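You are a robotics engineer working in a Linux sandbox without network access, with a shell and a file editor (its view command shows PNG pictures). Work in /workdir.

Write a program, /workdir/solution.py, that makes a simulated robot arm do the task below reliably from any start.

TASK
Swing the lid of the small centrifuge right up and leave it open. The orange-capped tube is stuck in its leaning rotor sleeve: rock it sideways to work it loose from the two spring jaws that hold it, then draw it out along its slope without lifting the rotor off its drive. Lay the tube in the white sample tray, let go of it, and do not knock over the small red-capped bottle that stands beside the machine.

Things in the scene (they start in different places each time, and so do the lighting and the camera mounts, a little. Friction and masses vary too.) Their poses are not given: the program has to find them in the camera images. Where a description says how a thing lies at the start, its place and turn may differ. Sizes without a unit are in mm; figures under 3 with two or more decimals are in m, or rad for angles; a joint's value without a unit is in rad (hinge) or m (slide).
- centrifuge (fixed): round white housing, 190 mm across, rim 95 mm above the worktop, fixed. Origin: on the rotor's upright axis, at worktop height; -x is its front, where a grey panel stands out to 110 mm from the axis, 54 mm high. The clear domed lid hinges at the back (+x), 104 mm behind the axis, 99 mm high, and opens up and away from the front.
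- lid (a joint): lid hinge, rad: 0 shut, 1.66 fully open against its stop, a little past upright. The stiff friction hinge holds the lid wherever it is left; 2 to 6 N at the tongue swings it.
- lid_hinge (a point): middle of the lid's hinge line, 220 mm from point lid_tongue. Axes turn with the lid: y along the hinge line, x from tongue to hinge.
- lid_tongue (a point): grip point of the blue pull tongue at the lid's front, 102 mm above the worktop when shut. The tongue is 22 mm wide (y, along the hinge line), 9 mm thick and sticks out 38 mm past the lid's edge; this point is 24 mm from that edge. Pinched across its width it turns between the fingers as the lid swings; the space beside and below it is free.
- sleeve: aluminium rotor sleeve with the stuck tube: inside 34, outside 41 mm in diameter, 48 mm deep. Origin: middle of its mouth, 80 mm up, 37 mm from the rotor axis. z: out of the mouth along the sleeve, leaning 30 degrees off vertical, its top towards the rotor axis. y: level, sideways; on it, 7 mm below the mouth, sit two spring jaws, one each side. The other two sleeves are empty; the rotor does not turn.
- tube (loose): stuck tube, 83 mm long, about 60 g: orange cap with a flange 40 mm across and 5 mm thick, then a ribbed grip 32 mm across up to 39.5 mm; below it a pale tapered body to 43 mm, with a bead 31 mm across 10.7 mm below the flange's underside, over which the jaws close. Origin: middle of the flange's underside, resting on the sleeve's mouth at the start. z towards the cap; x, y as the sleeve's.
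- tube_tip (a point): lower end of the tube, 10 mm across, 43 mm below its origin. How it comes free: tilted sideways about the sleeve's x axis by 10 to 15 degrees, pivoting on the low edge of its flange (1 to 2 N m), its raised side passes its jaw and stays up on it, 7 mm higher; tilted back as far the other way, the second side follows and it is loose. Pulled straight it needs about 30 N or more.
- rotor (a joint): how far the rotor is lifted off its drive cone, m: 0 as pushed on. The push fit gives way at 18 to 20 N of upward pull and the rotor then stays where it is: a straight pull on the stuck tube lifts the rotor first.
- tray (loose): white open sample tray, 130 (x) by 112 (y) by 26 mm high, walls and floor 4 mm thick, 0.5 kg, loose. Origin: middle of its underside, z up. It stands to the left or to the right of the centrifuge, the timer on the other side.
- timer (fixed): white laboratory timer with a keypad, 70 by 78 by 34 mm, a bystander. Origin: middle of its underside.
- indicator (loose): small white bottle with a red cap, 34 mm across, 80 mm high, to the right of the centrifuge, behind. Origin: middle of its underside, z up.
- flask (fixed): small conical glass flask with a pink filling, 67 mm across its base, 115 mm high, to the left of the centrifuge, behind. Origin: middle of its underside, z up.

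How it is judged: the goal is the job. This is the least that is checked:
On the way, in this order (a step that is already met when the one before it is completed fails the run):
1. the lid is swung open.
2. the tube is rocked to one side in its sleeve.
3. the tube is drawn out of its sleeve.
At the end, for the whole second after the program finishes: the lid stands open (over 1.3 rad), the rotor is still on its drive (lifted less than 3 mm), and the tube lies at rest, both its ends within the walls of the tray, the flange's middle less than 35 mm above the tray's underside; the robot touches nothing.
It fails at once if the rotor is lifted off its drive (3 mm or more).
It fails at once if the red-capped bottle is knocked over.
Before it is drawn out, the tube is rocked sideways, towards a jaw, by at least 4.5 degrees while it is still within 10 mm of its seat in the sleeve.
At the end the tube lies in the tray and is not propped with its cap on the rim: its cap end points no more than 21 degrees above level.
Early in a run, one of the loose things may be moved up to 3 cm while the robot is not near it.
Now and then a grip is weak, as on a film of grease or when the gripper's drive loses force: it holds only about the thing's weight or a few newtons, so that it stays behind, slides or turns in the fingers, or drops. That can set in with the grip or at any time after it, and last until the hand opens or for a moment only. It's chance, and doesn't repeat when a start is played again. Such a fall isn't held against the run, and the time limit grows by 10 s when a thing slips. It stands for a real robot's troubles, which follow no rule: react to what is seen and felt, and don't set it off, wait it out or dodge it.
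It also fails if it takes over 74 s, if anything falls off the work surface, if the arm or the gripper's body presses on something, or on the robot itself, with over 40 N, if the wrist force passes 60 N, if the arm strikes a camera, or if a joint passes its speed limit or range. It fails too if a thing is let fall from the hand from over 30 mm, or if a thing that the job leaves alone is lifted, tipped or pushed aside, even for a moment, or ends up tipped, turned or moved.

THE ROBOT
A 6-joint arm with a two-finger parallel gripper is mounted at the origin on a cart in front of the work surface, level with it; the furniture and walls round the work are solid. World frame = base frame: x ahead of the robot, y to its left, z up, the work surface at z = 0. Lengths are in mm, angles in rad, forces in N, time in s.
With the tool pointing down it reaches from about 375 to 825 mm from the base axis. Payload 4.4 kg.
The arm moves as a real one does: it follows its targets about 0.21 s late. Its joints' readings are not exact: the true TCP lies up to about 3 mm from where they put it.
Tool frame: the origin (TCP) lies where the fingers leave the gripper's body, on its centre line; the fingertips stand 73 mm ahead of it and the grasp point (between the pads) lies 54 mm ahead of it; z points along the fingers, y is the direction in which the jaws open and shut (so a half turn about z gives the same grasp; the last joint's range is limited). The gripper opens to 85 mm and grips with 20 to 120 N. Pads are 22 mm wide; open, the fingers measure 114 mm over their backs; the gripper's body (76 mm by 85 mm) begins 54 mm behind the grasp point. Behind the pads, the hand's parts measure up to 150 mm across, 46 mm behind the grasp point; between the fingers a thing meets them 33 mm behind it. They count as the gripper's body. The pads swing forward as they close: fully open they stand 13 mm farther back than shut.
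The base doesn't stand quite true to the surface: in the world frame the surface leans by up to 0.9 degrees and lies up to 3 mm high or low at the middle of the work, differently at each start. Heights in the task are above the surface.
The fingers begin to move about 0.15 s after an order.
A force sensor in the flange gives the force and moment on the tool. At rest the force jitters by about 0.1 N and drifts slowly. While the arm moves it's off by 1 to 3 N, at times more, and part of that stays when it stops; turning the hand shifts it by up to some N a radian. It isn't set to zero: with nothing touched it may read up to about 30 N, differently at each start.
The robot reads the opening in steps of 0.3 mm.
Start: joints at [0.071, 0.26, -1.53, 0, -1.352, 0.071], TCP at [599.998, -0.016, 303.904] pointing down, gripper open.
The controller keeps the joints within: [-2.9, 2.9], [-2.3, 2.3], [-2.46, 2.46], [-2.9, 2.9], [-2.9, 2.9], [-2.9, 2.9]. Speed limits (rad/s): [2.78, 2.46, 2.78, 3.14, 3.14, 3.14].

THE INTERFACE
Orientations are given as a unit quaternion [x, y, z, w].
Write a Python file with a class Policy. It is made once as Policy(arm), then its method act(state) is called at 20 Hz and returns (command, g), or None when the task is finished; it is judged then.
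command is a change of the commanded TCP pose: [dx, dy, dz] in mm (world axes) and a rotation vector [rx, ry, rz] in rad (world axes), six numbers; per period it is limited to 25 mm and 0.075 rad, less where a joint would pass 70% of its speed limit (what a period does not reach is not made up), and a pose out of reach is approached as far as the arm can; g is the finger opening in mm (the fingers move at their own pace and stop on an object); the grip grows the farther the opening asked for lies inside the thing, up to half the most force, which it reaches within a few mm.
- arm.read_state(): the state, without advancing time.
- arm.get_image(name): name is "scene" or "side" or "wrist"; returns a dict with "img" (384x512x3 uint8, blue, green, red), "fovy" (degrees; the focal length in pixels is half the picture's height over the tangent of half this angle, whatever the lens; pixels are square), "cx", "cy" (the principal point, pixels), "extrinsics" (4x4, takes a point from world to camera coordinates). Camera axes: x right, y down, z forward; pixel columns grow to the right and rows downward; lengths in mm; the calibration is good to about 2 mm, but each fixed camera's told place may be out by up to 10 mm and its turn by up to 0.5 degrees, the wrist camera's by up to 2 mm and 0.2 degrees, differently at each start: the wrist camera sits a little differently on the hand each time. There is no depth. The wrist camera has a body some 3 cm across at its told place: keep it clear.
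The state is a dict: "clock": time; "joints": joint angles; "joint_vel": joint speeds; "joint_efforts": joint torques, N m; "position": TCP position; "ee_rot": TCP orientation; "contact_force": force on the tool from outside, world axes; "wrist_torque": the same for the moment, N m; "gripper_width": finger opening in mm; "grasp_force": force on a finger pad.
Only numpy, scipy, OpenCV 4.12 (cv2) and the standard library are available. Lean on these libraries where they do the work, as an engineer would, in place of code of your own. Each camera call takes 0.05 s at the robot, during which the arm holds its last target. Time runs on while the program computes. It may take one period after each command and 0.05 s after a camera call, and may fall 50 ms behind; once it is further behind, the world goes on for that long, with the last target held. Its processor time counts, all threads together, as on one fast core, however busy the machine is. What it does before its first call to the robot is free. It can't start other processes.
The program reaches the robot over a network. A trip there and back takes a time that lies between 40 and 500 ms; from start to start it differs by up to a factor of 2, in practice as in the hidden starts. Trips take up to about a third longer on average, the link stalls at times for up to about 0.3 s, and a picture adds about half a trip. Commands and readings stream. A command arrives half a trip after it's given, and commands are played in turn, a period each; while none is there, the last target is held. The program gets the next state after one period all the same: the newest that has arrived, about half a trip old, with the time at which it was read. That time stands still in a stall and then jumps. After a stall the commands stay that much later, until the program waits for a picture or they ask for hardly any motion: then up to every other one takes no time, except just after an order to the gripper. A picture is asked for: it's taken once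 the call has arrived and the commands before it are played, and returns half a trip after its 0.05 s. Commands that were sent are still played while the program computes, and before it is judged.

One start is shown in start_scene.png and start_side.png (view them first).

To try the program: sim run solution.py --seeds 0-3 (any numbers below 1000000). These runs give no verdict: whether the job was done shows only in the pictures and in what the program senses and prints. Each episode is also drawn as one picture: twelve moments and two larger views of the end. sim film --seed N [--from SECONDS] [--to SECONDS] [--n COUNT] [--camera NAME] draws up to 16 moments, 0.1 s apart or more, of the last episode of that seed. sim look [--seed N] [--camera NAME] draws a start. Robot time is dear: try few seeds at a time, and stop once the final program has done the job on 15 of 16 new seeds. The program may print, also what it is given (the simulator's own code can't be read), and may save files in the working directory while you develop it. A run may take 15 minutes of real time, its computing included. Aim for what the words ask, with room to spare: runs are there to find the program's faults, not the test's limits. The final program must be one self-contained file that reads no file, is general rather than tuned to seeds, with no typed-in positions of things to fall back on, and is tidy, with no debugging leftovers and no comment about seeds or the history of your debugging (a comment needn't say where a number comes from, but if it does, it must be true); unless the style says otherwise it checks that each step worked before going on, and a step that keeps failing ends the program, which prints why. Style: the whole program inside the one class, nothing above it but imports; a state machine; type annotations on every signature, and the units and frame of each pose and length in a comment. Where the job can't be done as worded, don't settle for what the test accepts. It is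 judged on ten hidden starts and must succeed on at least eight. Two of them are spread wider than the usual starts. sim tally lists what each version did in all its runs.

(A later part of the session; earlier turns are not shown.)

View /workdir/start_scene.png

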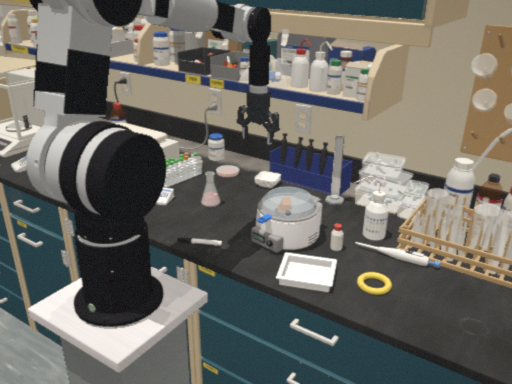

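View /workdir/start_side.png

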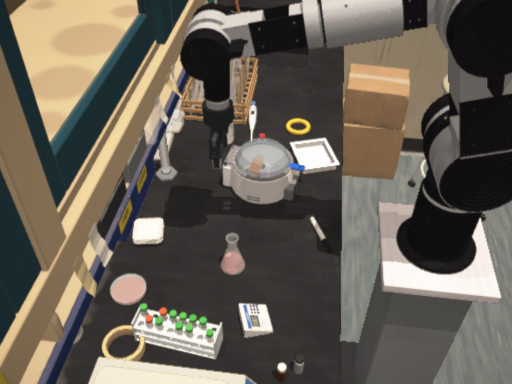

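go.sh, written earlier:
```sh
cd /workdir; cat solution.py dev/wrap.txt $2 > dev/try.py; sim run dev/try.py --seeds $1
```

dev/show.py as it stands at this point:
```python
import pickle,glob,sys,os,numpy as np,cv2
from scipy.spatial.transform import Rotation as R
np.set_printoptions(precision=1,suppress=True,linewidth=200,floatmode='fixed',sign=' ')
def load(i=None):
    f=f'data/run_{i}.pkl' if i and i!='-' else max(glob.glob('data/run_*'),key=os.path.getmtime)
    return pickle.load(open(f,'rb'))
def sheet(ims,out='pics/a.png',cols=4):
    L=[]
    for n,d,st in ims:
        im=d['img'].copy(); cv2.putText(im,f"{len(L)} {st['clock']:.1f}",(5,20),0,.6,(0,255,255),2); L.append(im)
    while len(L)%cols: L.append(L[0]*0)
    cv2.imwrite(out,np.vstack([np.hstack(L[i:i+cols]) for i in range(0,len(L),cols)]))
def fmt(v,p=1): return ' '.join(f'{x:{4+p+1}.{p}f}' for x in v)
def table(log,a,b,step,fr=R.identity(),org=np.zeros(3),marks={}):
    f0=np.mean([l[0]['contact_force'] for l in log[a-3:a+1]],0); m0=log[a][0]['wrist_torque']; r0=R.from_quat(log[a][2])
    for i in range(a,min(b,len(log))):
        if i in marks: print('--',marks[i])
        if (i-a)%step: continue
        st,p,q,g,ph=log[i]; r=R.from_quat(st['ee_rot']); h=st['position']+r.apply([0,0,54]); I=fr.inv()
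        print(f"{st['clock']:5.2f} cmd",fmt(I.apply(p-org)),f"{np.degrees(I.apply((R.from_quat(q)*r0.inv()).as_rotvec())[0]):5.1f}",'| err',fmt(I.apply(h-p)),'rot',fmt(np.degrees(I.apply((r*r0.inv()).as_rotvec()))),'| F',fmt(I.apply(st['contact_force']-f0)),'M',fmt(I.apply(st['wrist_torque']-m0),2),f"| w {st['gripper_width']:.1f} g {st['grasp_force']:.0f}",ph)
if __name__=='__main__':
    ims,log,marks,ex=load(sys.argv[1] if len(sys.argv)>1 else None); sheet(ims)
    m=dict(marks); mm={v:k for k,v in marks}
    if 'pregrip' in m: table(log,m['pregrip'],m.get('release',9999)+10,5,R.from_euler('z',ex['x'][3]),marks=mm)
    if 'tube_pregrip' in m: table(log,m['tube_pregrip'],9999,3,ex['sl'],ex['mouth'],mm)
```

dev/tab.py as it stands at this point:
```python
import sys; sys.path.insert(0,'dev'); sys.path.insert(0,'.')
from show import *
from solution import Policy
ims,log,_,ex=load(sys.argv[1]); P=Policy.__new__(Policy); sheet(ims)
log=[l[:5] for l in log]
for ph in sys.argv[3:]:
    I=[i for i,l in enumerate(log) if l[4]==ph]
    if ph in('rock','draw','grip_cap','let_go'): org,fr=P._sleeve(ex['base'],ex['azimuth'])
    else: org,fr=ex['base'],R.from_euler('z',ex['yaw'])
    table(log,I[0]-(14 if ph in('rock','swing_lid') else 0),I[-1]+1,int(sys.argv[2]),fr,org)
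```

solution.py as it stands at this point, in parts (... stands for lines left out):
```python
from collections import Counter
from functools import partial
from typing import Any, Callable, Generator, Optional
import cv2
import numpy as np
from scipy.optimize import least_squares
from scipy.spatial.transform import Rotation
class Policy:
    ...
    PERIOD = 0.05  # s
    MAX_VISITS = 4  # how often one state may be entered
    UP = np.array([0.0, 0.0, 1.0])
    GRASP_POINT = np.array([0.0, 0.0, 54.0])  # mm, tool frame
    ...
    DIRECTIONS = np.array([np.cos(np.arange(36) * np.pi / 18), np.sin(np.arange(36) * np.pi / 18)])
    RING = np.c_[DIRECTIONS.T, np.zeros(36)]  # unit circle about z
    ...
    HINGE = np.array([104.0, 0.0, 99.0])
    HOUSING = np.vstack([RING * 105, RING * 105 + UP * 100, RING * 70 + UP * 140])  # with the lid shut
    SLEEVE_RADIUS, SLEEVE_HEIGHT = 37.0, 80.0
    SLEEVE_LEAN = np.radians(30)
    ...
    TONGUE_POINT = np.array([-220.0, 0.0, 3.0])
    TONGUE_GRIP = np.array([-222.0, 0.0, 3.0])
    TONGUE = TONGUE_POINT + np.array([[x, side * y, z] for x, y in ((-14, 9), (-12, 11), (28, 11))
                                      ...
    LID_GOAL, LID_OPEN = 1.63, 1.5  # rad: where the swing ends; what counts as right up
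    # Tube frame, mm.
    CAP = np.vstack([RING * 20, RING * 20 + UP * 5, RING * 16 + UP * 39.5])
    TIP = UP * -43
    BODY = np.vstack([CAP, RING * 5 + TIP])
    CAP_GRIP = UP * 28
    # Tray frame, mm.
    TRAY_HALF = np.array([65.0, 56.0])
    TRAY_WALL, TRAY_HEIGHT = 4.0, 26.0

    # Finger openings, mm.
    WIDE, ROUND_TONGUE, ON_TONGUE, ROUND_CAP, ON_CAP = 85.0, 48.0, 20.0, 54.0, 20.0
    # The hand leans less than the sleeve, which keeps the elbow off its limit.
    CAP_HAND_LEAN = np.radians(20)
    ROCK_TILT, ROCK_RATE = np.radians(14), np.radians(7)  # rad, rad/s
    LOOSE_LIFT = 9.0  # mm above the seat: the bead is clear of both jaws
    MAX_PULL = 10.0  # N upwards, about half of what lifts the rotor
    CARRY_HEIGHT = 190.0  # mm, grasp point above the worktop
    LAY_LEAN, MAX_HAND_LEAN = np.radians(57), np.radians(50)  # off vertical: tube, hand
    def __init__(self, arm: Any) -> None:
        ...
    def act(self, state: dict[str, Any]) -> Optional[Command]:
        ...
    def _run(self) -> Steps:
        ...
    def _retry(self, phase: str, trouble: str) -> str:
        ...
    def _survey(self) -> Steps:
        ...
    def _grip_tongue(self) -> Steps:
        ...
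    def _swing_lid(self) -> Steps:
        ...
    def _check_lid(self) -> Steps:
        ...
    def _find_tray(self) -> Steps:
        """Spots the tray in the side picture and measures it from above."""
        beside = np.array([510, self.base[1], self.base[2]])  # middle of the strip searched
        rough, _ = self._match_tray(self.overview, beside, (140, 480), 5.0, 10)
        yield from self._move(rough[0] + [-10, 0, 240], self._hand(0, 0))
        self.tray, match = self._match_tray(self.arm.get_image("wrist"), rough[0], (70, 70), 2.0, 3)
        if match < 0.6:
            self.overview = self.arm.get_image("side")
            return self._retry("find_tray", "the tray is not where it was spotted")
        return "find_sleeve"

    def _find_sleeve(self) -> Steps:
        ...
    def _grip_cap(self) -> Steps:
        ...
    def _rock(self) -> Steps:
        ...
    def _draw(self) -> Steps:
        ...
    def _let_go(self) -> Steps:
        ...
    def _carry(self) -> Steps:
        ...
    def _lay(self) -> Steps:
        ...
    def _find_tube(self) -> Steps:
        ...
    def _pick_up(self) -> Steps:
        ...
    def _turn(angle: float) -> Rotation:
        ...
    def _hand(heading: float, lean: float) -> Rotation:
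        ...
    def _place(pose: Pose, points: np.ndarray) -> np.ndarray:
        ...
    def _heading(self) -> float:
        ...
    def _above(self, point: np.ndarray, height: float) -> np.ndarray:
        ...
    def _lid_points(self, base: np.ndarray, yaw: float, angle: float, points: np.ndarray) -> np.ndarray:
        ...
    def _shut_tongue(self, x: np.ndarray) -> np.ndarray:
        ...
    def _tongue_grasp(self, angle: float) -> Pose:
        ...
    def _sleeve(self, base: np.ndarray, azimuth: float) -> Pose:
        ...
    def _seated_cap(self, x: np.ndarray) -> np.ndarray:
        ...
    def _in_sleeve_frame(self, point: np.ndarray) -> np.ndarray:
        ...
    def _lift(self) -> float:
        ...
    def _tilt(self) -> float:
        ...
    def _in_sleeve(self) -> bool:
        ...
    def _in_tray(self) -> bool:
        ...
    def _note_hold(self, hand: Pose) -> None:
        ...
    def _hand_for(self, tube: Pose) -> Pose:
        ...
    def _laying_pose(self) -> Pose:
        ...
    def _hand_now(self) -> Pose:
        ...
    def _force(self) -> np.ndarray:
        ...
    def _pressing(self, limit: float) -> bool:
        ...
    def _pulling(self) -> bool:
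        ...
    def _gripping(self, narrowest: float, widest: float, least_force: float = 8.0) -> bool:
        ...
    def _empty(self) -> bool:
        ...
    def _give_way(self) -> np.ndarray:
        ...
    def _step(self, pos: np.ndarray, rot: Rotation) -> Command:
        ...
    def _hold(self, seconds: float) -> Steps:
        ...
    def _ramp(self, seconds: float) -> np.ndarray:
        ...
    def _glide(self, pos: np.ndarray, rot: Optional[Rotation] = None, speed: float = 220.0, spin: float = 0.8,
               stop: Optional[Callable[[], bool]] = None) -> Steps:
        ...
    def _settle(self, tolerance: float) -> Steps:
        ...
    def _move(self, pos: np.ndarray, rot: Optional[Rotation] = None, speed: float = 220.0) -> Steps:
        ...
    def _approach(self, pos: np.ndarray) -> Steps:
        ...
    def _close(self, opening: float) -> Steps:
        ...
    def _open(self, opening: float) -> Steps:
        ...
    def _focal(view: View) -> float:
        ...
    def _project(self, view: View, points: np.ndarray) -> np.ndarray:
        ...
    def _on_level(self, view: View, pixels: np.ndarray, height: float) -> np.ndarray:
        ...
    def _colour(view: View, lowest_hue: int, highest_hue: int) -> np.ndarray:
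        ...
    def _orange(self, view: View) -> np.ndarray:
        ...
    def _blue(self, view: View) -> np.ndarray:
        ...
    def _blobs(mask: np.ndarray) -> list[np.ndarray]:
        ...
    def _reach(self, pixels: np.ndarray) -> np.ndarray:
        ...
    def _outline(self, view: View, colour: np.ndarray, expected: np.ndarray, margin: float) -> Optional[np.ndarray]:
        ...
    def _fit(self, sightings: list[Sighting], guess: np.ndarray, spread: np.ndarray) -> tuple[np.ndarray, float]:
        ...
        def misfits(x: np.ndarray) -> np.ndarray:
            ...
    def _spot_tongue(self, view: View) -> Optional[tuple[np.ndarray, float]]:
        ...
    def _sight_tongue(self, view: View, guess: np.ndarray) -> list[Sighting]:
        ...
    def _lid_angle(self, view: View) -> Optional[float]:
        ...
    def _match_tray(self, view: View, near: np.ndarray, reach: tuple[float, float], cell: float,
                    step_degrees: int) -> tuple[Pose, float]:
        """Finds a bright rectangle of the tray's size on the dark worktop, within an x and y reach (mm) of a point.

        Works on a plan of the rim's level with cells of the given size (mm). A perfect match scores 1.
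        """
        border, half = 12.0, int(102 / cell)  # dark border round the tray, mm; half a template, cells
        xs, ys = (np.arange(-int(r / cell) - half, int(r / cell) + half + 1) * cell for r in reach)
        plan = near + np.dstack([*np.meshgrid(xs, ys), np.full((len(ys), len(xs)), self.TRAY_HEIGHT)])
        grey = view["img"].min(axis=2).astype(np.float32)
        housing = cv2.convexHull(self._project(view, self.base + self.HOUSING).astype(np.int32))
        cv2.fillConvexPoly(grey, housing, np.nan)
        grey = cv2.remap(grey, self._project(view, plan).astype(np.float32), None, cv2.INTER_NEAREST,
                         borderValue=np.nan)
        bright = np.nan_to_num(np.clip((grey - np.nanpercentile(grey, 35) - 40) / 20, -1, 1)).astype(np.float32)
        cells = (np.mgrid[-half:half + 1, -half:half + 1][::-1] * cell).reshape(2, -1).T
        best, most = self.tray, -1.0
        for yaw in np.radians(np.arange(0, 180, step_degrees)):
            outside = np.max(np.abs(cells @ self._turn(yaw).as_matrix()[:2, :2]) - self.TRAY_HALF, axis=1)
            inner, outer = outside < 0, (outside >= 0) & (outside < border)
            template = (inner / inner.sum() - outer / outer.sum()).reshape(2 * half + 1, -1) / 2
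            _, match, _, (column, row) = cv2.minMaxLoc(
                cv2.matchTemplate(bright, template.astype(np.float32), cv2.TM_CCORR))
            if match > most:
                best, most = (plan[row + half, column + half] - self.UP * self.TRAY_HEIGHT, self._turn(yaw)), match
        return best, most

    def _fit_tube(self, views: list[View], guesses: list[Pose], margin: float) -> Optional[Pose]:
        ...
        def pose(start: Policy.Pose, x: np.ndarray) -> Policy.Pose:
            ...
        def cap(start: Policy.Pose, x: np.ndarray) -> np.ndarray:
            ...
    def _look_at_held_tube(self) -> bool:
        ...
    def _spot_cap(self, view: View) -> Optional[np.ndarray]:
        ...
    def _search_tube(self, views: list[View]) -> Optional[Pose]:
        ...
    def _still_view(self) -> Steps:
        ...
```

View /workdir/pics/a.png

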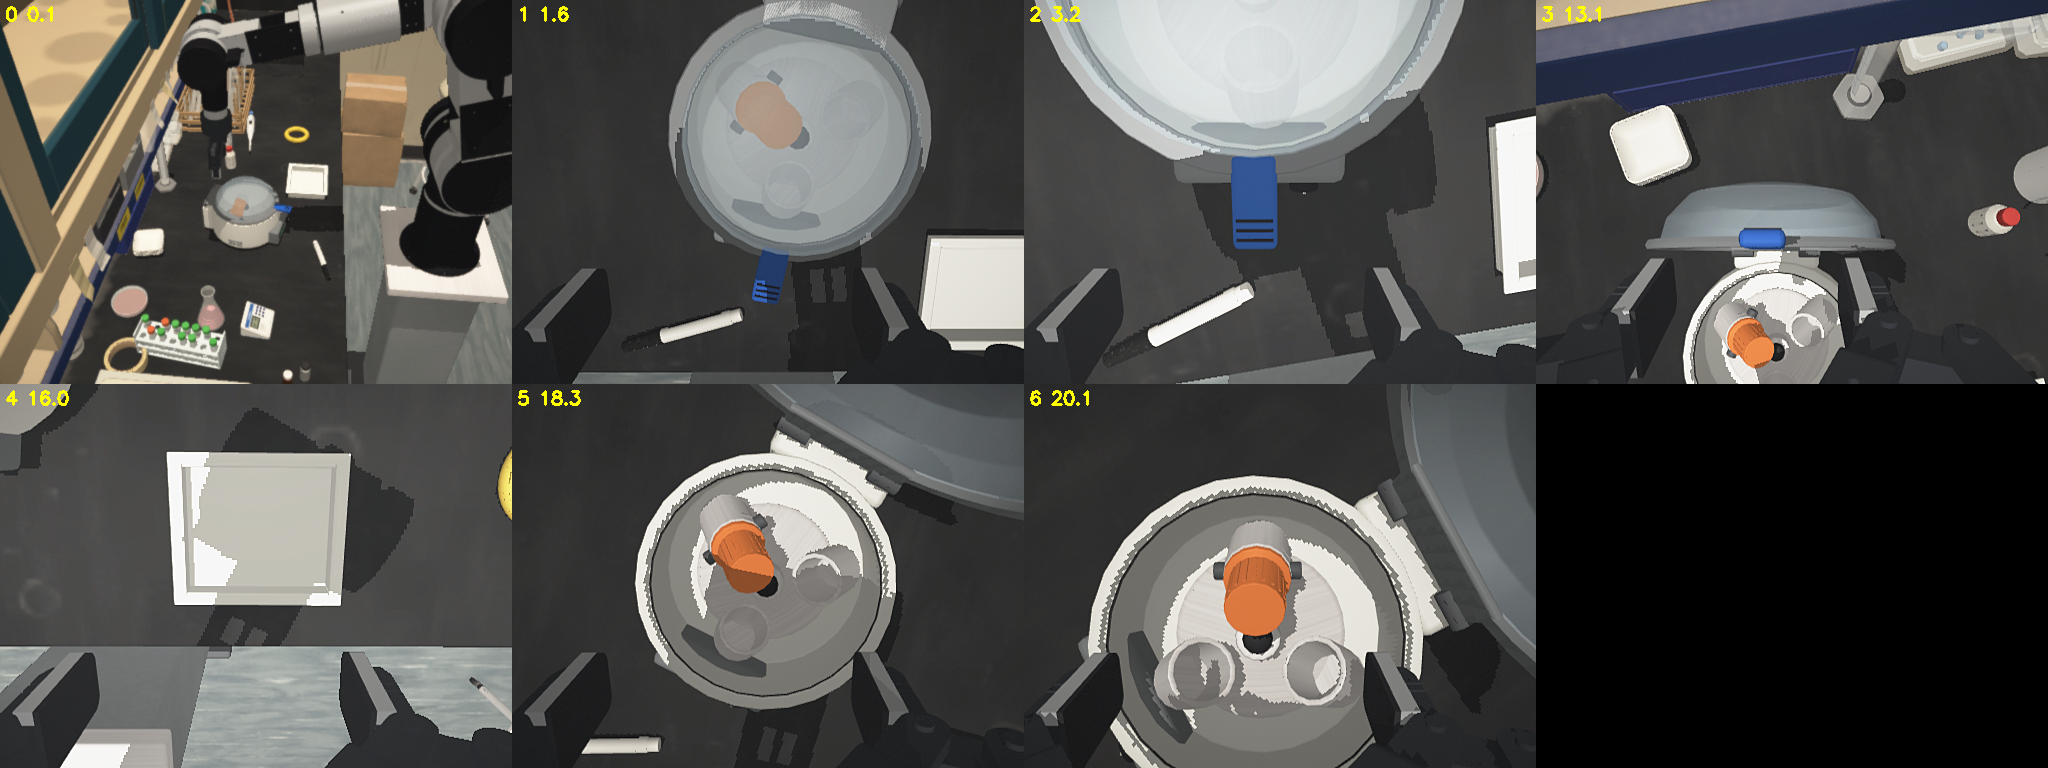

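```bash
cd /workdir; sim film --seed 0 --from 22.9 --to 23.9 --n 8 --camera wrist; cat > dev/d5.py <<'E'
import sys; sys.path.insert(0,'dev'); sys.path.insert(0,'.')
from show import *
from solution import Policy
ims,log,_,ex=load('-'); P=Policy.__new__(Policy)
v=ims[4][1]; b=P._blobs(v['img'].min(2)>130)
for e in b[:3]: print(cv2.minAreaRect(P._on_level(v,e,24)[:,:2].astype(np.float32)))
print(len(log))
E
python3 dev/d5.py;  python3 dev/tab.py - 3 swing_lid
```

```text
picture: /workdir/pics/part_0_0.png
((205.0984344482422, -335.6401672363281), (130.5127410888672, 318.8785400390625), 0.4269554316997528)
((373.4267578125, -252.29946899414062), (144.64956665039062, 126.76416778564453), 89.60136413574219)
((161.15586853027344, -112.99244689941406), (43.97068786621094, 112.37466430664062), 0.150470569729805)
400
 5.03 cmd -119.5    0.2  101.5   0.0 | err   -0.2    0.1    2.1 rot   -0.0    0.0   -0.0 | F   -0.2    0.1   -0.0 M    0.00    0.00    0.00 | w 48.0 g 0 grip_tongue
 5.16 cmd -119.5    0.2  101.5   0.0 | err    0.1    0.1    1.0 rot    0.0   -0.0   -0.0 | F   -0.7   -0.2    0.0 M   -0.00    0.01   -0.00 | w 48.0 g 0 grip_tongue
 5.32 cmd -119.5    0.2  101.5   0.0 | err    0.6   -0.1    1.0 rot   -0.0   -0.1    0.0 | F   -0.2   -0.2    0.5 M   -0.01   -0.01   -0.01 | w 48.0 g 0 grip_tongue
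 5.47 cmd -119.5    0.2  101.5   0.0 | err    0.6   -0.1    0.9 rot   -0.0   -0.1    0.0 | F   -0.2   -0.1    0.4 M   -0.01   -0.00    0.01 | w 27.3 g 0 grip_tongue
 5.62 cmd -119.5    0.2  101.5   0.0 | err    0.6    0.0    0.9 rot   -0.0   -0.1    0.0 | F   -6.3   17.2   12.0 M    3.07    1.06    0.02 | w 21.0 g 53 grip_tongue
 5.77 cmd -119.6    0.5  101.9  -0.0 | err    0.6   -0.2    0.5 rot   -0.0   -0.1    0.0 | F   -6.2   17.0   11.7 M    3.08    1.06    0.01 | w 21.0 g 53 swing_lid
 5.92 cmd -119.6    0.8  103.9   0.0 | err    0.7   -0.6   -1.4 rot   -0.0   -0.1    0.0 | F   -6.0   17.1   12.0 M    3.07    1.06    0.02 | w 21.0 g 53 swing_lid
 6.08 cmd -119.6    1.2  107.5  -0.0 | err    0.7   -1.0   -5.0 rot   -0.0   -0.1    0.0 | F   -6.2   16.8   12.1 M    3.08    1.06    0.02 | w 21.0 g 53 swing_lid
 6.22 cmd -119.4    1.6  112.6  -0.0 | err    0.5   -1.3  -10.1 rot   -0.0   -0.1    0.0 | F   -6.3   17.0   11.9 M    3.08    1.05    0.00 | w 21.0 g 53 swing_lid
 6.37 cmd -119.0    1.9  119.1   0.0 | err    0.1   -1.7  -16.0 rot    0.0   -0.2    0.0 | F   -1.1   17.2   -2.6 M    3.06    0.27    0.04 | w 21.0 g 52 swing_lid
 6.52 cmd -118.2    2.2  126.9   0.0 | err   -0.6   -2.0  -20.3 rot    0.1   -0.5   -0.1 | F   -4.2   14.2   -4.9 M    2.51    1.12    0.18 | w 21.0 g 52 swing_lid
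 6.67 cmd -116.9    2.5  135.8   0.0 | err   -1.5   -2.2  -23.1 rot    0.1   -0.9   -0.2 | F   -4.3   12.2   -5.8 M    2.04    1.56    0.19 | w 21.0 g 52 swing_lid
 6.82 cmd -115.0    2.7  145.7   0.0 | err   -2.8   -2.3  -25.8 rot    0.1   -1.4   -0.2 | F   -4.5    7.2   -6.0 M    1.28    1.50    0.12 | w 21.0 g 52 swing_lid
 6.97 cmd -112.4    2.8  156.5   0.0 | err   -4.3   -2.5  -28.0 rot    0.1   -1.9   -0.2 | F   -1.3    6.1   -5.4 M    1.01    0.94    0.11 | w 21.0 g 52 swing_lid
 7.12 cmd -108.9    2.9  168.0   0.0 | err   -6.6   -2.6  -30.9 rot    0.0   -2.6   -0.2 | F    6.8    7.5   -6.1 M    1.28   -0.57    0.15 | w 21.0 g 52 swing_lid
 7.28 cmd -104.2    3.0  179.9  -0.0 | err   -9.8   -2.9  -34.2 rot    0.0   -3.2   -0.2 | F   21.8   11.6  -11.2 M    2.02   -2.94    0.16 | w 21.0 g 51 swing_lid
 7.42 cmd  -98.5    3.3  192.1   0.0 | err  -13.1   -3.2  -35.9 rot    0.0   -3.9   -0.2 | F   15.6   10.9  -10.7 M    1.83   -2.02    0.17 | w 21.0 g 51 swing_lid
 7.58 cmd  -91.9    3.4  204.6  -0.0 | err  -16.4   -3.4  -37.0 rot   -0.0   -4.5   -0.2 | F    7.5    9.6   -9.1 M    1.62   -0.37    0.23 | w 21.0 g 52 swing_lid
 7.72 cmd  -84.5    3.6  217.0   0.0 | err  -19.9   -3.6  -38.8 rot   -0.1   -5.1   -0.2 | F   -2.1    8.6   -5.7 M    1.46    1.24    0.25 | w 21.0 g 52 swing_lid
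 7.88 cmd  -76.2    3.7  229.4   0.0 | err  -22.9   -3.7  -39.0 rot   -0.1   -5.9   -0.2 | F  -13.7    6.4    0.0 M    1.05    3.21    0.25 | w 21.0 g 53 swing_lid
 8.03 cmd  -67.1    3.7  241.6   0.0 | err  -25.8   -3.7  -39.2 rot   -0.2   -6.6   -0.1 | F  -22.6    0.8    4.7 M    0.21    4.70    0.16 | w 21.0 g 55 swing_lid
 8.17 cmd  -57.1    3.6  253.4   0.0 | err  -28.8   -3.5  -39.4 rot   -0.3   -7.5   -0.0 | F  -28.7   -6.9   10.2 M   -1.09    5.52   -0.03 | w 21.0 g 56 swing_lid
 8.32 cmd  -46.3    3.4  264.5   0.0 | err  -30.4   -3.1  -37.6 rot   -0.4   -8.5    0.1 | F  -30.3  -20.7   13.7 M   -3.17    5.81   -0.35 | w 21.0 g 57 swing_lid
 8.47 cmd  -34.7    2.9  274.9   0.0 | err  -31.4   -2.5  -34.8 rot   -0.4   -9.7    0.1 | F  -21.1  -24.8    9.4 M   -4.09    4.39   -0.48 | w 21.0 g 58 swing_lid
 8.62 cmd  -22.1    2.4  283.8   0.0 | err  -31.9   -2.1  -29.9 rot   -0.3  -11.1    0.0 | F   13.4  -22.4  -21.7 M   -3.43   -0.56   -0.37 | w 21.0 g 54 swing_lid
 8.76 cmd   -9.0    2.0  291.6   0.0 | err  -35.1   -1.7  -27.9 rot   -0.3  -12.0    0.0 | F    2.5  -17.4  -10.5 M   -2.84    1.22   -0.31 | w 21.0 g 55 swing_lid
 8.91 cmd    4.1    1.8  298.6   0.0 | err  -36.9   -1.5  -25.5 rot   -0.3  -12.8    0.0 | F   -6.1  -12.6   -1.6 M   -1.78    2.30   -0.11 | w 21.0 g 57 swing_lid
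 9.07 cmd   17.3    1.7  304.7   0.0 | err  -37.3   -1.5  -22.6 rot   -0.2  -13.7    0.0 | F  -16.3   -6.3   12.7 M   -0.64    3.43    0.15 | w 21.0 g 59 swing_lid
 9.22 cmd   30.2    1.6  310.0   0.0 | err  -37.4   -1.4  -20.1 rot   -0.2  -14.7    0.0 | F  -16.7   -5.1   15.0 M   -0.40    3.32    0.17 | w 21.0 g 60 swing_lid
 9.38 cmd   42.8    1.5  314.4   0.0 | err  -35.8   -1.3  -17.1 rot   -0.2  -15.7    0.0 | F  -16.1   -3.0   18.5 M   -0.11    3.09    0.24 | w 21.0 g 61 swing_lid
 9.53 cmd   55.0    1.4  317.8   0.0 | err  -34.7   -1.2  -14.8 rot   -0.2  -16.7    0.0 | F  -14.3   -2.4   17.2 M    0.00    2.76    0.21 | w 21.0 g 61 swing_lid
 9.67 cmd   66.5    1.4  320.5   0.0 | err  -34.7   -1.1  -13.2 rot   -0.2  -17.5    0.0 | F  -13.4   -2.4   21.1 M    0.20    2.47    0.27 | w 21.0 g 62 swing_lid
 9.82 cmd   77.3    1.4  322.3   0.0 | err  -35.3   -1.0  -11.8 rot   -0.1  -18.1    0.0 | F  -10.4   -1.1   13.9 M    0.22    2.35    0.25 | w 21.0 g 62 swing_lid
 9.97 cmd   87.1    1.3  323.4   0.0 | err  -33.5   -0.9   -9.9 rot   -0.1  -18.9    0.0 | F  -10.1   -0.5   12.0 M    0.42    2.16    0.29 | w 21.0 g 61 swing_lid
10.12 cmd   95.8    1.3  324.1   0.0 | err  -30.8   -0.8   -8.2 rot   -0.1  -19.7    0.0 | F   -8.2    1.2   13.0 M    0.56    1.98    0.31 | w 21.0 g 62 swing_lid
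10.27 cmd  103.3    1.3  324.5   0.0 | err  -28.2   -0.7   -7.0 rot   -0.1  -20.3    0.0 | F   -8.5    0.3   12.9 M    0.64    1.84    0.30 | w 21.0 g 62 swing_lid
10.42 cmd  109.5    1.2  324.6   0.0 | err  -24.7   -0.6   -6.1 rot   -0.1  -20.9   -0.0 | F   -7.7    1.3   13.9 M    0.74    1.77    0.32 | w 21.0 g 62 swing_lid
10.56 cmd  114.2    1.2  324.7  -0.0 | err  -21.4   -0.6   -5.6 rot   -0.1  -21.5   -0.0 | F   -7.2    1.8   13.3 M    0.86    1.75    0.36 | w 21.0 g 62 swing_lid
10.72 cmd  117.3    1.2  324.8  -0.0 | err  -16.6   -0.5   -5.4 rot   -0.1  -22.0   -0.0 | F   -6.0    1.9   12.6 M    0.96    1.62    0.36 | w 21.0 g 62 swing_lid
10.87 cmd  118.8    1.2  324.9  -0.0 | err  -12.6   -0.5   -5.5 rot   -0.1  -22.3   -0.0 | F   -6.4    2.1   11.7 M    0.96    1.59    0.37 | w 21.0 g 62 swing_lid
11.03 cmd  118.9    1.2  324.9   0.0 | err   -8.2   -0.4   -5.6 rot   -0.1  -22.6   -0.0 | F   -5.8    2.4   11.1 M    1.00    1.67    0.38 | w 21.0 g 62 swing_lid
11.18 cmd  118.9    1.2  324.9   0.0 | err   -5.6   -0.4   -5.7 rot   -0.1  -22.7   -0.0 | F   -6.0    2.3    9.0 M    0.98    1.62    0.37 | w 21.0 g 62 swing_lid
11.32 cmd  118.9    1.2  324.9   0.0 | err   -4.5   -0.4   -5.7 rot   -0.1  -22.8   -0.0 | F   -6.5    2.4    8.5 M    1.01    1.77    0.39 | w 21.0 g 62 swing_lid
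```

```bash
cd /workdir; python3 dev/tab.py - 3 check_lid find_tray
```

View /workdir/pics/part_0_0.png

```text
11.38 cmd  118.9    1.2  324.9   0.0 | err   -4.4   -0.4   -5.7 rot   -0.1    0.6   -0.0 | F   -0.1   -0.2   -0.7 M    0.00    0.00    0.00 | w 21.0 g 62 check_lid
11.51 cmd  118.9    1.2  324.9   0.0 | err   -4.4   -0.4   -5.7 rot   -0.0    0.6   -0.0 | F   -0.1    0.2   -1.6 M   -0.00    0.10    0.01 | w 21.0 g 62 check_lid
11.68 cmd  118.9    1.2  324.9   0.0 | err   -4.1   -0.4   -5.6 rot   -0.1    0.5    0.0 | F    5.9   -2.5   -7.8 M   -1.00   -1.42   -0.27 | w 27.0 g 0 check_lid
11.82 cmd  118.9    1.2  324.9   0.0 | err   -2.4   -0.3   -3.4 rot   -0.1    0.3    0.0 | F    6.2   -2.4   -8.2 M   -1.03   -1.42   -0.28 | w 49.1 g 0 check_lid
11.97 cmd  111.6    1.0  340.3   0.0 | err    6.8    0.4  -16.0 rot   -0.0    0.0    0.0 | F    6.7   -2.0   -8.7 M   -1.02   -1.42   -0.28 | w 60.1 g 0 check_lid
12.12 cmd   98.1    0.5  368.8   0.0 | err   20.8    0.6  -43.8 rot   -0.0   -0.0   -0.0 | F    6.7   -2.5   -8.5 M   -1.04   -1.42   -0.29 | w 60.1 g 0 check_lid
12.26 cmd   90.9    0.2  384.2   0.0 | err   24.8   -0.2  -56.5 rot   -0.1    0.4   -0.1 | F    6.4   -1.0   -9.7 M   -1.02   -1.39   -0.27 | w 60.1 g 0 check_lid
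12.43 cmd   90.9    0.2  384.2   0.0 | err   13.4   -3.3  -29.8 rot   -0.2    0.3   -0.3 | F    6.5   -1.6   -9.0 M   -1.04   -1.43   -0.30 | w 60.1 g 0 check_lid
12.57 cmd   90.9    0.2  384.2   0.0 | err    5.6   -2.3    0.0 rot    0.1   -0.8   -0.2 | F    6.3   -1.2   -7.1 M   -1.03   -1.43   -0.27 | w 60.1 g 0 check_lid
12.72 cmd   90.9    0.2  384.2   0.0 | err    2.0   -1.0    6.0 rot    0.1   -0.8   -0.0 | F    6.7   -2.0   -7.8 M   -1.03   -1.41   -0.28 | w 60.1 g 0 check_lid
12.88 cmd   90.9    0.2  384.2   0.0 | err    0.9   -0.7    3.0 rot   -0.0   -0.3   -0.0 | F    6.5   -2.4   -7.8 M   -1.04   -1.42   -0.28 | w 60.1 g 0 check_lid
13.22 cmd   77.3    0.2  383.2   0.0 | err   14.2   -0.5    1.3 rot   -0.1   -0.0    0.0 | F    6.8   -2.6   -7.6 M   -1.03   -1.45   -0.28 | w 60.1 g 0 check_lid
13.38 cmd   45.1    0.2  380.7   0.0 | err   46.3   -0.2    3.7 rot   -0.1   -0.0    0.0 | F    6.9   -2.1   -8.1 M   -1.03   -1.43   -0.29 | w 60.6 g 0 check_lid
13.51 cmd    6.6    0.2  377.7   0.0 | err   79.5    1.2    5.4 rot    0.0    0.1    0.0 | F    7.6   -1.6   -7.7 M   -1.02   -1.51   -0.28 | w 78.4 g 0 check_lid
13.68 cmd  -25.6    0.2  375.2   0.0 | err   82.7    2.8    2.5 rot    0.3    0.5    0.0 | F    7.7   -2.2   -8.0 M   -1.05   -1.46   -0.29 | w 84.9 g 0 check_lid
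13.82 cmd  -39.1    0.2  374.2   0.0 | err   62.7    3.0    4.1 rot    0.3    0.3    0.0 | F    6.3   -3.5   -8.6 M   -1.04   -1.42   -0.29 | w 84.9 g 0 check_lid
13.87 cmd  -39.4   -0.5  373.8   0.0 | err   50.9    3.8    5.0 rot    0.4    0.1    0.0 | F   -0.8    0.1    0.1 M    0.00    0.00    0.00 | w 84.9 g 0 find_tray
14.03 cmd  -43.8  -11.5  367.7  -0.1 | err   22.8   14.9   12.1 rot    0.5   -0.4    0.1 | F   -1.0   -0.4   -0.0 M   -0.02    0.02   -0.00 | w 84.9 g 0 find_tray
14.18 cmd  -52.3  -33.0  355.6  -0.3 | err   16.7   35.0   24.5 rot    0.5   -0.6    0.2 | F   -0.1    0.1    0.9 M   -0.05   -0.02   -0.03 | w 84.9 g 0 find_tray
14.32 cmd  -63.8  -62.2  339.3  -0.6 | err   23.4   55.9   34.3 rot   -0.3    0.4    0.9 | F    0.6    1.1    0.1 M    0.01   -0.06   -0.00 | w 84.9 g 0 find_tray
14.47 cmd  -77.3  -96.3  320.2  -0.9 | err   29.4   71.6   40.9 rot   -0.5    2.4    1.6 | F    0.5    1.0    0.4 M    0.03   -0.08   -0.01 | w 84.9 g 0 find_tray
14.62 cmd  -91.6 -132.3  300.1  -1.3 | err   34.1   82.6   47.8 rot   -0.8    4.7    2.7 | F   -0.0    0.2   -0.1 M    0.02   -0.10   -0.02 | w 84.9 g 0 find_tray
14.78 cmd -105.4 -167.3  280.5  -1.6 | err   35.2   83.5   49.6 rot   -1.2    7.8    4.2 | F    0.6    0.4    1.4 M    0.03   -0.17   -0.05 | w 84.9 g 0 find_tray
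14.93 cmd -117.7 -198.5  263.1  -1.9 | err   34.0   79.3   47.6 rot   -1.6   11.1    5.7 | F    0.0   -0.4   -1.0 M    0.03   -0.22   -0.06 | w 84.9 g 0 find_tray
15.07 cmd -127.4 -222.9  249.5  -2.1 | err   30.3   70.3   41.8 rot   -2.0   14.5    7.1 | F   -0.7    1.0    0.8 M    0.02   -0.29   -0.08 | w 84.9 g 0 find_tray
15.22 cmd -133.3 -237.7  241.2  -2.3 | err   20.1   51.7   27.2 rot   -2.1   18.1    8.7 | F   -0.2    1.0   -0.1 M    0.01   -0.35   -0.11 | w 84.9 g 0 find_tray
15.38 cmd -134.5 -240.7  239.5  -2.3 | err    8.3   31.2   10.1 rot   -1.7   21.0    9.9 | F    0.0   -0.7   -0.2 M   -0.02   -0.40   -0.12 | w 84.9 g 0 find_tray
15.53 cmd -134.5 -240.7  239.5  -2.3 | err    1.0   13.6   -0.4 rot   -1.7   22.8   10.7 | F   -0.8   -0.2   -1.3 M   -0.03   -0.45   -0.12 | w 84.9 g 0 find_tray
15.68 cmd -134.5 -240.7  239.5  -2.3 | err   -0.6    4.7   -2.3 rot   -2.0   23.3   11.1 | F    0.1    0.6   -0.7 M    0.01   -0.45   -0.13 | w 84.9 g 0 find_tray
```

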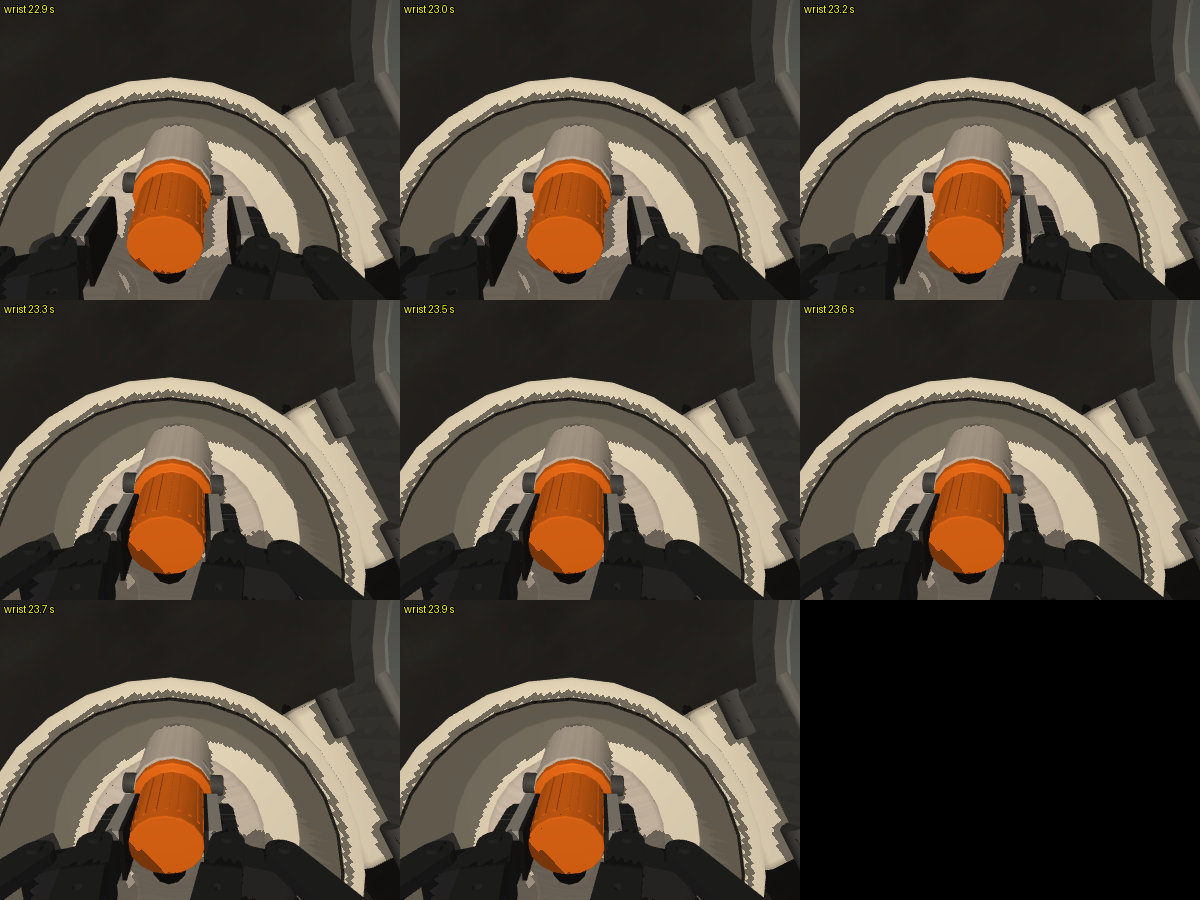

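```bash
cd /workdir; python3 - <<'E'
import re
s=open('dev/wrap.txt').read()
s=s.replace("s.ims.append((n, d, s.arm.read_state())); return d","pickle.dump(('im', (n, d, s.arm.read_state())), s.ims); return d")
s=s.replace("super().__init__(_Arm(arm, s._ims))","s._f = open(f'data/run_{s._id}.pkl', 'wb', buffering=0); super().__init__(_Arm(arm, s._f))")
s=s.replace("pickle.dump((s._ims, s._log, [], extra), open(f'data/run_{s._id}.pkl', 'wb'))","pickle.dump(('ex', extra), s._f)")
s=s.replace("s._info(); s._ph","s._save(); s._info(); s._ph")
s=s.replace("if out is None or len(s._log) % 200 == 0: s._save()","pickle.dump(('log', s._log[-1]), s._f)")
open('dev/wrap.txt','w').write(s)
s=open('dev/show.py').read()
s=s.replace("    return pickle.load(open(f,'rb'))","""    h=open(f,'rb'); D={'im':[],'log':[],'ex':[]}
    try:
        while 1: k,v=pickle.load(h); D[k].append(v)
    except EOFError: pass
    return D['im'],D['log'],D['ex'],D['ex'][-1]""")
open('dev/show.py','w').write(s)
s=open('dev/tab.py').read()
s=s.replace("    if ph in('rock','draw'","    if not I: continue\n    if ph in('rock','draw'")
open('dev/tab.py','w').write(s)
s=open('solution.py').read()
s=s.replace("""    TRAY_HALF = np.array([65.0, 56.0])
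""","""    TRAY_HALF = np.array([65.0, 56.0])
    TRAY_LIP = 7.0  # how far the rim is seen to stand out past the walls
""")
s=s.replace("- self.TRAY_HALF, axis=1)\n            inner, outer = outside < 0, (outside >= 0) & (outside < border)","- self.TRAY_HALF, axis=1)\n            inner = outside < self.TRAY_LIP\n            outer = ~inner & (outside < self.TRAY_LIP + border)")
s=s.replace("int(102 / cell)","int(114 / cell)").replace("np.array([510, self.base[1]","np.array([480, self.base[1]").replace("(140, 480)","(170, 480)")
s=s.replace("85.0, 48.0, 20.0, 54.0, 20.0","85.0, 48.0, 20.8, 54.0, 20.0")
open('solution.py','w').write(s)
E
bash dev/go.sh 0; python3 dev/tab.py - 1 rock | head -60
```

```text
seed 0: stopped at 23.89 s: the force at the wrist passed 60 N (23.89 s, 0.24 s of it while the program computed)
  peaks (forces smoothed over 0.04 s; joint_speed as a share of its limit): {'wrist_N': 62.49, 'joint_speed': 0.44}
  printed:
    log 216561585
      [3.0] survey [537.91 -29.96  -2.11] yaw -11.4 az 51.2 [0.36, 0.41]
      [5.8] grip_tongue  
      [11.4] swing_lid |F|max 35 Fz -18.3..19.7  
      [14.0] check_lid lid 1.60 [('tray', [370.0, -225.0], 90, 0.72)]
      [15.8] find_tray  [('tray', [374.0, -253.0], 90, 0.94)]
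      [19.9] find_sleeve [539.41 -30.48  -1.76] yaw -11.4 az 53.5 [0.43]
      [23.5] grip_cap |F|max 25 Fz -1.1..23.9 held [-0. -0. -0.] pitch 10 
seed 0 drawn, picture: /workdir/pics/film_4_0.png
1 run
22.81 cmd    0.0   -0.0   28.0   0.0 | err    1.1   -0.6    1.2 rot   -0.1   -0.1    0.0 | F    0.3    0.3   -0.1 M    0.00    0.00    0.00 | w 54.1 g 0 grip_cap
22.86 cmd    0.0   -0.0   28.0   0.0 | err    0.9   -0.5    1.0 rot   -0.0   -0.1    0.0 | F    0.7    0.0   -0.5 M    0.01    0.01    0.00 | w 54.1 g 0 grip_cap
22.92 cmd    0.0   -0.0   28.0   0.0 | err    0.7   -0.5    0.7 rot   -0.0   -0.1    0.0 | F    0.5    0.2    0.1 M    0.01    0.01    0.02 | w 54.1 g 0 grip_cap
22.96 cmd    0.0   -0.0   28.0   0.0 | err    0.6   -0.4    0.6 rot   -0.0   -0.1    0.0 | F    0.3    0.6   -0.1 M   -0.01    0.00   -0.00 | w 54.1 g 0 grip_cap
23.02 cmd    0.0   -0.0   28.0   0.0 | err    0.6   -0.4    0.6 rot   -0.0   -0.1    0.0 | F    0.4   -0.0    0.5 M   -0.00    0.01   -0.00 | w 54.1 g 0 grip_cap
23.06 cmd    0.0   -0.0   28.0   0.0 | err    0.6   -0.4    0.5 rot   -0.0   -0.1    0.0 | F    0.1   -0.0    0.4 M   -0.01    0.01    0.01 | w 54.1 g 0 grip_cap
23.12 cmd    0.0   -0.0   28.0   0.0 | err    0.6   -0.4    0.5 rot   -0.0   -0.1    0.0 | F    0.3   -0.2    0.2 M   -0.01    0.02    0.01 | w 54.1 g 0 grip_cap
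23.16 cmd    0.0   -0.0   28.0   0.0 | err    0.6   -0.4    0.5 rot   -0.0   -0.1    0.0 | F    0.3    0.1    0.5 M   -0.01    0.01    0.01 | w 53.5 g 0 grip_cap
23.21 cmd    0.0   -0.0   28.0   0.0 | err    0.6   -0.4    0.5 rot   -0.0   -0.1    0.0 | F    0.2   -0.1   -0.0 M   -0.01    0.01   -0.00 | w 47.0 g 0 grip_cap
23.26 cmd    0.0   -0.0   28.0   0.0 | err    0.6   -0.4    0.5 rot   -0.0   -0.1    0.0 | F    0.2   -0.2    0.1 M   -0.01    0.01    0.01 | w 39.6 g 0 grip_cap
23.32 cmd    0.0   -0.0   28.0   0.0 | err    0.7   -0.4    0.5 rot   -0.0   -0.1    0.0 | F    7.3    5.5   20.6 M    0.84   -0.66   -0.12 | w 31.1 g 37 grip_cap
23.37 cmd    0.0   -0.0   28.0   0.0 | err    0.7   -0.4    0.6 rot   -0.0   -0.1    0.0 | F    7.1    5.3   23.3 M    0.87   -0.49   -0.12 | w 30.6 g 58 grip_cap
23.42 cmd    0.0   -0.0   28.0   0.0 | err    0.7   -0.4    0.6 rot   -0.0   -0.1    0.0 | F    7.0    5.7   23.4 M    0.90   -0.53   -0.12 | w 30.6 g 58 grip_cap
23.47 cmd    0.0   -0.0   28.0   0.0 | err    0.7   -0.4    0.6 rot   -0.0   -0.1    0.0 | F    6.9    5.4   23.4 M    0.90   -0.52   -0.11 | w 30.6 g 58 grip_cap
23.52 cmd    0.1   -0.2   28.3   0.3 | err    0.7   -0.3    0.3 rot   -0.0   -0.1    0.0 | F    7.1    5.8   23.3 M    0.90   -0.53   -0.13 | w 30.6 g 58 rock
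23.57 cmd    0.1   -0.3   28.6   0.7 | err    0.6   -0.1    0.0 rot   -0.0   -0.1    0.0 | F    7.1    5.3   23.3 M    0.89   -0.52   -0.12 | w 30.6 g 58 rock
23.60 cmd    0.2   -0.5   28.8   1.0 | err    0.5    0.1   -0.3 rot   -0.0   -0.1    0.0 | F    7.2    5.6   23.3 M    0.90   -0.53   -0.13 | w 30.6 g 58 rock
23.66 cmd    0.2   -0.7   29.1   1.4 | err    0.4    0.2   -0.5 rot   -0.0   -0.1    0.0 | F    7.1    5.5   23.3 M    0.91   -0.53   -0.12 | w 30.6 g 58 rock
23.71 cmd    0.3   -0.8   29.4   1.7 | err    0.4    0.4   -0.8 rot   -0.0   -0.1    0.0 | F    6.9    5.5   23.2 M    0.90   -0.52   -0.12 | w 30.6 g 58 rock
23.77 cmd    0.4   -1.0   29.7   2.1 | err    0.3    0.6   -1.1 rot   -0.0   -0.1    0.0 | F    6.9    5.5   23.4 M    0.89   -0.51   -0.16 | w 30.6 g 58 rock
23.81 cmd    0.4   -1.1   30.0   2.5 | err    0.2    0.7   -1.4 rot   -0.0   -0.1    0.1 | F    9.0    5.6   30.3 M    0.86   -0.68   -0.16 | w 30.6 g 58 rock
```

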